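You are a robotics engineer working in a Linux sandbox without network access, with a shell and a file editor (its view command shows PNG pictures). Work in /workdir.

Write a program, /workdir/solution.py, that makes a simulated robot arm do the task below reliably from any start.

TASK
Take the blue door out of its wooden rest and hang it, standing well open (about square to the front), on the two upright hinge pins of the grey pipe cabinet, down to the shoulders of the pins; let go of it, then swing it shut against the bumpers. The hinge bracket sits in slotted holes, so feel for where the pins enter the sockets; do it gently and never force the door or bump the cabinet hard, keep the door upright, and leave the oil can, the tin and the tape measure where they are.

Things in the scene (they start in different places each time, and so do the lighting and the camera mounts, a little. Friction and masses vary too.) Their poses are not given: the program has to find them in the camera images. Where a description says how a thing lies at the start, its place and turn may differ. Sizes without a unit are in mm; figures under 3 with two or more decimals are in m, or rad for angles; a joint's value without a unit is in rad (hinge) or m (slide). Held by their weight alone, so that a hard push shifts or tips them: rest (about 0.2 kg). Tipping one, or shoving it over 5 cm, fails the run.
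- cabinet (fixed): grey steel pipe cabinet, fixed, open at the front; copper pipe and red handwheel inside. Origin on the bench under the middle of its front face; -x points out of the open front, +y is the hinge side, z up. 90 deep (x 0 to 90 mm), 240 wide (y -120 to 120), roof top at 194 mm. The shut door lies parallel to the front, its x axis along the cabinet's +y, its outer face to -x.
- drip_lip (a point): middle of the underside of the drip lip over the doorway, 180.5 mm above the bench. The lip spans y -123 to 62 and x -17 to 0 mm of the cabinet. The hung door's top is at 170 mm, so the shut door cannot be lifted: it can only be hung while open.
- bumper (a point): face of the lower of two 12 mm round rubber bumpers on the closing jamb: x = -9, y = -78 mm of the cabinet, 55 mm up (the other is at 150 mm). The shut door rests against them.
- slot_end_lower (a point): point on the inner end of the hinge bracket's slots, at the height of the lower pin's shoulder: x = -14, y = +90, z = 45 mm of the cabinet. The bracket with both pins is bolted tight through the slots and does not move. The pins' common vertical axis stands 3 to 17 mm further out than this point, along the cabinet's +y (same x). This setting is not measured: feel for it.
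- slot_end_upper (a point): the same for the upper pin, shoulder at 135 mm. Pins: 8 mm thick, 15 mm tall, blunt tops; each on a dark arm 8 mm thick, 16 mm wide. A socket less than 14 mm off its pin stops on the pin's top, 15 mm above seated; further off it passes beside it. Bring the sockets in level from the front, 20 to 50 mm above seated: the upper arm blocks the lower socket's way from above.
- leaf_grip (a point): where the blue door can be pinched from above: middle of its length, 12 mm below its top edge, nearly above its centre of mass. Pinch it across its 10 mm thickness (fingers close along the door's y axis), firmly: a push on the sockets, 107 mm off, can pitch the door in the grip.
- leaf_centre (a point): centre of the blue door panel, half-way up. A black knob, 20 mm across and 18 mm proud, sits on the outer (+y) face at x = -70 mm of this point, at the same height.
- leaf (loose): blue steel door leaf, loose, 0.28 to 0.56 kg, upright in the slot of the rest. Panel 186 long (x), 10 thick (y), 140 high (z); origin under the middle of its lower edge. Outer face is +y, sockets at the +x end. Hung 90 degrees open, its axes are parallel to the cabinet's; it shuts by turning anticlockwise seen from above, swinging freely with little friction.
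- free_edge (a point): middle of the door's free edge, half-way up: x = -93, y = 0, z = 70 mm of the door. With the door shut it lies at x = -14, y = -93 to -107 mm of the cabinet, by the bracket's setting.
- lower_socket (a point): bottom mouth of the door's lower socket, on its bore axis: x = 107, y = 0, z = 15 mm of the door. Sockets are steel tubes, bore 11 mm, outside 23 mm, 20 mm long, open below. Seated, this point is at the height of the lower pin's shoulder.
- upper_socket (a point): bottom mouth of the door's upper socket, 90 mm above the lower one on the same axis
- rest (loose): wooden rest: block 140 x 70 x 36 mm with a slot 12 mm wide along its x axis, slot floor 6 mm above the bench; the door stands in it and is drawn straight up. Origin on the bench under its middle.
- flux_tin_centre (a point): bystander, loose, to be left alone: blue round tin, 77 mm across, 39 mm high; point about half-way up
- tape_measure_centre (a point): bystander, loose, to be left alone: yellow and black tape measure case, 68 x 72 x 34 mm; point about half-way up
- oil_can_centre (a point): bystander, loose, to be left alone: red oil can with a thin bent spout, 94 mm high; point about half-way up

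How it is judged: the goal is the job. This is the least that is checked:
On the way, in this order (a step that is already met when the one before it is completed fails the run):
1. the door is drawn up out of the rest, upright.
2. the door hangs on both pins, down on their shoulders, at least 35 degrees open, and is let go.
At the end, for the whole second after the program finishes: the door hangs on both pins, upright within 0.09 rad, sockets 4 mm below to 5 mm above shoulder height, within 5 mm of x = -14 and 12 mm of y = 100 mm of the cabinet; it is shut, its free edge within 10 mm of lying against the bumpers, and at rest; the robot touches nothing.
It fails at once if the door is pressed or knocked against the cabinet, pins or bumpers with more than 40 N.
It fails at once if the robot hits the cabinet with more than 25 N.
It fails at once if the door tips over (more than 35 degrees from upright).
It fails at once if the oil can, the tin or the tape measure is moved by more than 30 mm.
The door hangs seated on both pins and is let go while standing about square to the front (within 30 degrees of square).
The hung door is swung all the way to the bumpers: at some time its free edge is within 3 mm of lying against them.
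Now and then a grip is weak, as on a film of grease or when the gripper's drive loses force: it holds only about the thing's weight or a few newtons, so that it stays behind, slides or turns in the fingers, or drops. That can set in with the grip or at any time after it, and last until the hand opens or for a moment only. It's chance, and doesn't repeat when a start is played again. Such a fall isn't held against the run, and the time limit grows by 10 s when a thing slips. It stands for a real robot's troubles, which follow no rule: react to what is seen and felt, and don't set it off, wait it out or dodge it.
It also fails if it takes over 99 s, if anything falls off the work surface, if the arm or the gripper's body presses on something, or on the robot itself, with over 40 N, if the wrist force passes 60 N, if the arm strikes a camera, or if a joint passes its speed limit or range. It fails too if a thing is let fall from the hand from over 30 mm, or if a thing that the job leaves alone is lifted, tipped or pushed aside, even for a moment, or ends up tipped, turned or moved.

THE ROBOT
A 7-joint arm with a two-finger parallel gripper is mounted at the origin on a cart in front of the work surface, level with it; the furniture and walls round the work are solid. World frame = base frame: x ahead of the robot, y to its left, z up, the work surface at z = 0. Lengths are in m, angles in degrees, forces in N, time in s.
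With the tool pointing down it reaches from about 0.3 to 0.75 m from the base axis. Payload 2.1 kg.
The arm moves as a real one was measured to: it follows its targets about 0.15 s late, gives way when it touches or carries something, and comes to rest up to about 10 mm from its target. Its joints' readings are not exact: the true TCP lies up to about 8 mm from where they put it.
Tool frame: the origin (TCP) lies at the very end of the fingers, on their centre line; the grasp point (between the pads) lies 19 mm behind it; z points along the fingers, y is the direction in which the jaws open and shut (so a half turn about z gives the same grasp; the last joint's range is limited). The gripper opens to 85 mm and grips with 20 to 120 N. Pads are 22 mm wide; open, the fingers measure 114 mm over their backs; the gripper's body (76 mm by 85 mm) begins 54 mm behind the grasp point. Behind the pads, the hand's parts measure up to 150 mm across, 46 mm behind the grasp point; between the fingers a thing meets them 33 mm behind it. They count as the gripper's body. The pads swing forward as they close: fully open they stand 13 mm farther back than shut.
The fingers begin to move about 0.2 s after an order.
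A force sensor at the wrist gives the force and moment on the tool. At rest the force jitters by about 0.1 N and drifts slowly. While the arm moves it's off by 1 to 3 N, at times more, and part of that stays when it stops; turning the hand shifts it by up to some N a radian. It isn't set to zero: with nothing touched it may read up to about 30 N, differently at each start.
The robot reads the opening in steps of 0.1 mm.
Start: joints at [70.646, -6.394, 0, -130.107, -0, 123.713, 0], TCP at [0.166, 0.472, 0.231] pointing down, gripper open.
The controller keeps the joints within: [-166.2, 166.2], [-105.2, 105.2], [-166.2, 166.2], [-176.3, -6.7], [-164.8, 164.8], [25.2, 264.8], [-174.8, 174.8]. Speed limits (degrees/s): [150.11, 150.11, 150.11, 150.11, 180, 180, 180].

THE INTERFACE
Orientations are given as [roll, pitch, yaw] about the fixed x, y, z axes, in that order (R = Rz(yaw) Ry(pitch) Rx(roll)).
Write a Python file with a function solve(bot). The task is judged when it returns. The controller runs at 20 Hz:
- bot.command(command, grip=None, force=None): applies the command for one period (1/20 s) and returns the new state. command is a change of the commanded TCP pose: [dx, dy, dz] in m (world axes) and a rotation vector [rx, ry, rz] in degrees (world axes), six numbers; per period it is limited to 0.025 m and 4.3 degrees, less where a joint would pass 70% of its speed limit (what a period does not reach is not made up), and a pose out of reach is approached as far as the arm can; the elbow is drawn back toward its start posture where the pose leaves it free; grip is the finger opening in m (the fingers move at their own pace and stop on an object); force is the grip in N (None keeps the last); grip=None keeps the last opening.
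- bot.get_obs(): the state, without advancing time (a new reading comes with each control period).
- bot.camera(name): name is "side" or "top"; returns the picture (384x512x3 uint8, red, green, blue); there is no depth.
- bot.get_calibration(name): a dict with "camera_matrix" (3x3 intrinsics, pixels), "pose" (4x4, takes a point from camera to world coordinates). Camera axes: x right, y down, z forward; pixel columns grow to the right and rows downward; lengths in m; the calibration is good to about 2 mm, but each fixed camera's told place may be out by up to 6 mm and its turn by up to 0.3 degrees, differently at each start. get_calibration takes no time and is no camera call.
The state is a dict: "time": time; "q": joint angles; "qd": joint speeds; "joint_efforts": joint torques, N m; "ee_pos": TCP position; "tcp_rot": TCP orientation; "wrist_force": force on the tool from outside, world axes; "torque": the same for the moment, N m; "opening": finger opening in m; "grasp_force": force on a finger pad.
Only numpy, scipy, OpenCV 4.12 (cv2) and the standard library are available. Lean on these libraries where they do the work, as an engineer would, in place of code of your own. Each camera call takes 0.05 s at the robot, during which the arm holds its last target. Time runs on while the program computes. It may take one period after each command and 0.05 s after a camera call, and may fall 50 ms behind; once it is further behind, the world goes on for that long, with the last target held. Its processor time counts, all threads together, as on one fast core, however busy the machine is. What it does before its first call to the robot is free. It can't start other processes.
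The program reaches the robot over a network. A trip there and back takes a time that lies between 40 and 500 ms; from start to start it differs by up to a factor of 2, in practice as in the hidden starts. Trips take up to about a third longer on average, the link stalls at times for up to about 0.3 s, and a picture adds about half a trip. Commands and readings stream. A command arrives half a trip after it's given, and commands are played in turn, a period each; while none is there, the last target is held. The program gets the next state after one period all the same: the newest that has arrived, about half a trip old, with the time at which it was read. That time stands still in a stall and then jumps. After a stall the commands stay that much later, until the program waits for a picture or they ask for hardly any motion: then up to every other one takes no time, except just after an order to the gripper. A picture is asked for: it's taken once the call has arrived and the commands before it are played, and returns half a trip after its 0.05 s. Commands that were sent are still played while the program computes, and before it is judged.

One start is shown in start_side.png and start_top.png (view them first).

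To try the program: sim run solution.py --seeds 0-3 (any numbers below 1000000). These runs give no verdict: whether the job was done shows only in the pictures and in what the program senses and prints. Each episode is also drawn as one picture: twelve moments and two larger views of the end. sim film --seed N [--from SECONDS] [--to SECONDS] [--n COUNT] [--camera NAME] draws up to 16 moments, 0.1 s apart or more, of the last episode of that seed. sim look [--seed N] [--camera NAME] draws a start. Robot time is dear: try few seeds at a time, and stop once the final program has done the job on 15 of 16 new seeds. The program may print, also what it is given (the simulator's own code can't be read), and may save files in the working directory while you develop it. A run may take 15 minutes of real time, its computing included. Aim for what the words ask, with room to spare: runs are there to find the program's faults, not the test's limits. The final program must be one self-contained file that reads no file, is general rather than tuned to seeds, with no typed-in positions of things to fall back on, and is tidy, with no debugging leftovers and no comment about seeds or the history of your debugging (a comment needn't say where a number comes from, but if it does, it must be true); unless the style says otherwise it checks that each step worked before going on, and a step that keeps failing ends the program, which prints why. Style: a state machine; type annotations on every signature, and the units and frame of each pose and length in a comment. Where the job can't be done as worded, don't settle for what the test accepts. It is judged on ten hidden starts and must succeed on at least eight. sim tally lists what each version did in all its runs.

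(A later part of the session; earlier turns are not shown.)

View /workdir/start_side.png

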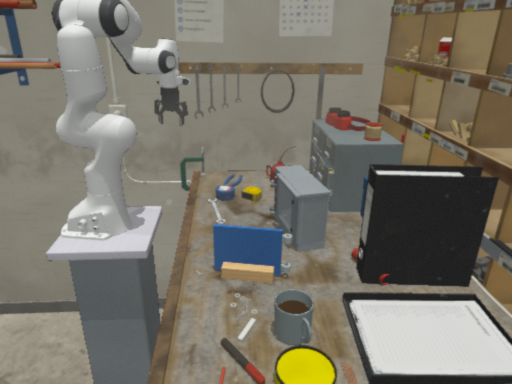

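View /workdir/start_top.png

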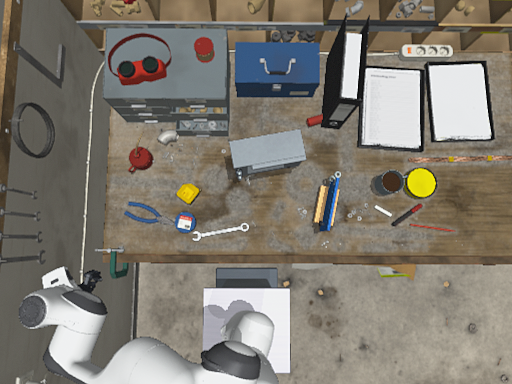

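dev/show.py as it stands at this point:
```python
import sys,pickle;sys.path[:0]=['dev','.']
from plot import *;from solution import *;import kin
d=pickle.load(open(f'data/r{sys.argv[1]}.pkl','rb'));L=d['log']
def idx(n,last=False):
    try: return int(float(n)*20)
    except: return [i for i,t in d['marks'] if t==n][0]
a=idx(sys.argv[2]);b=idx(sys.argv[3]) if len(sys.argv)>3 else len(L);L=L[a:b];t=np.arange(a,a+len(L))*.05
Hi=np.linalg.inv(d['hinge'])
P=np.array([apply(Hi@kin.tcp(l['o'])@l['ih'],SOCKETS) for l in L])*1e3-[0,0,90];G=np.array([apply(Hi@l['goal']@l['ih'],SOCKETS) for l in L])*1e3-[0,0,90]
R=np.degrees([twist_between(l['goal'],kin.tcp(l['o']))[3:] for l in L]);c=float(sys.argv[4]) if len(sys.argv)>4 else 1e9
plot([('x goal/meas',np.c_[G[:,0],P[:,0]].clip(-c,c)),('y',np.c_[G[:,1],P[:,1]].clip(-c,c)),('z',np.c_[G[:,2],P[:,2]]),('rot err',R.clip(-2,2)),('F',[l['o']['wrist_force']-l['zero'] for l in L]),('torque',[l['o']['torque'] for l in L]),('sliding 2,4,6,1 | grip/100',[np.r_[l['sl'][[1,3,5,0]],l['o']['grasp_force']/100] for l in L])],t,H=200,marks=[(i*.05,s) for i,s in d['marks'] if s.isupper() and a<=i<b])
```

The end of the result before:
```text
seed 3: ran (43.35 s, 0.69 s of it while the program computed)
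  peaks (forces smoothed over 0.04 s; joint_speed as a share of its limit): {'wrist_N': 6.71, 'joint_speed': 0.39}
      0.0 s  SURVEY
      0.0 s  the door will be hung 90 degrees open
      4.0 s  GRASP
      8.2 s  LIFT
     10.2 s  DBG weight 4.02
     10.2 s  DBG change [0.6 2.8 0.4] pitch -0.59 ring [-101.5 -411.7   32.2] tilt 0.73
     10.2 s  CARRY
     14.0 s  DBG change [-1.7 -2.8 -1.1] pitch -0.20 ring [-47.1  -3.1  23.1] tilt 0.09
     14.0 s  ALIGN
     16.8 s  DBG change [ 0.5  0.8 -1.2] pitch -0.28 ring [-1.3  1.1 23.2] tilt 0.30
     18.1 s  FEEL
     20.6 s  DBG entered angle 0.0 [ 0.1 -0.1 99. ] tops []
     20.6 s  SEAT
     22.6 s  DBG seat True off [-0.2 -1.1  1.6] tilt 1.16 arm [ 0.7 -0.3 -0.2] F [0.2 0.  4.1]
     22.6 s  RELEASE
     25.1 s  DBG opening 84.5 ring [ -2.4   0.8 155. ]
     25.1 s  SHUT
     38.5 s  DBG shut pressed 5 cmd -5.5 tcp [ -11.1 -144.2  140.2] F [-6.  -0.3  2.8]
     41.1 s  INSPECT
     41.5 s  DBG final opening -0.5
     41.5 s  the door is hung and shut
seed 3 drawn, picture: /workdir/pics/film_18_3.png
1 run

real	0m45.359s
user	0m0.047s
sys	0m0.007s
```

View /workdir/pics/film_18_3.png

```bash
cd /workdir; python3 dev/show.py 3 ALIGN SHUT 8
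```

View /tmp/p.png

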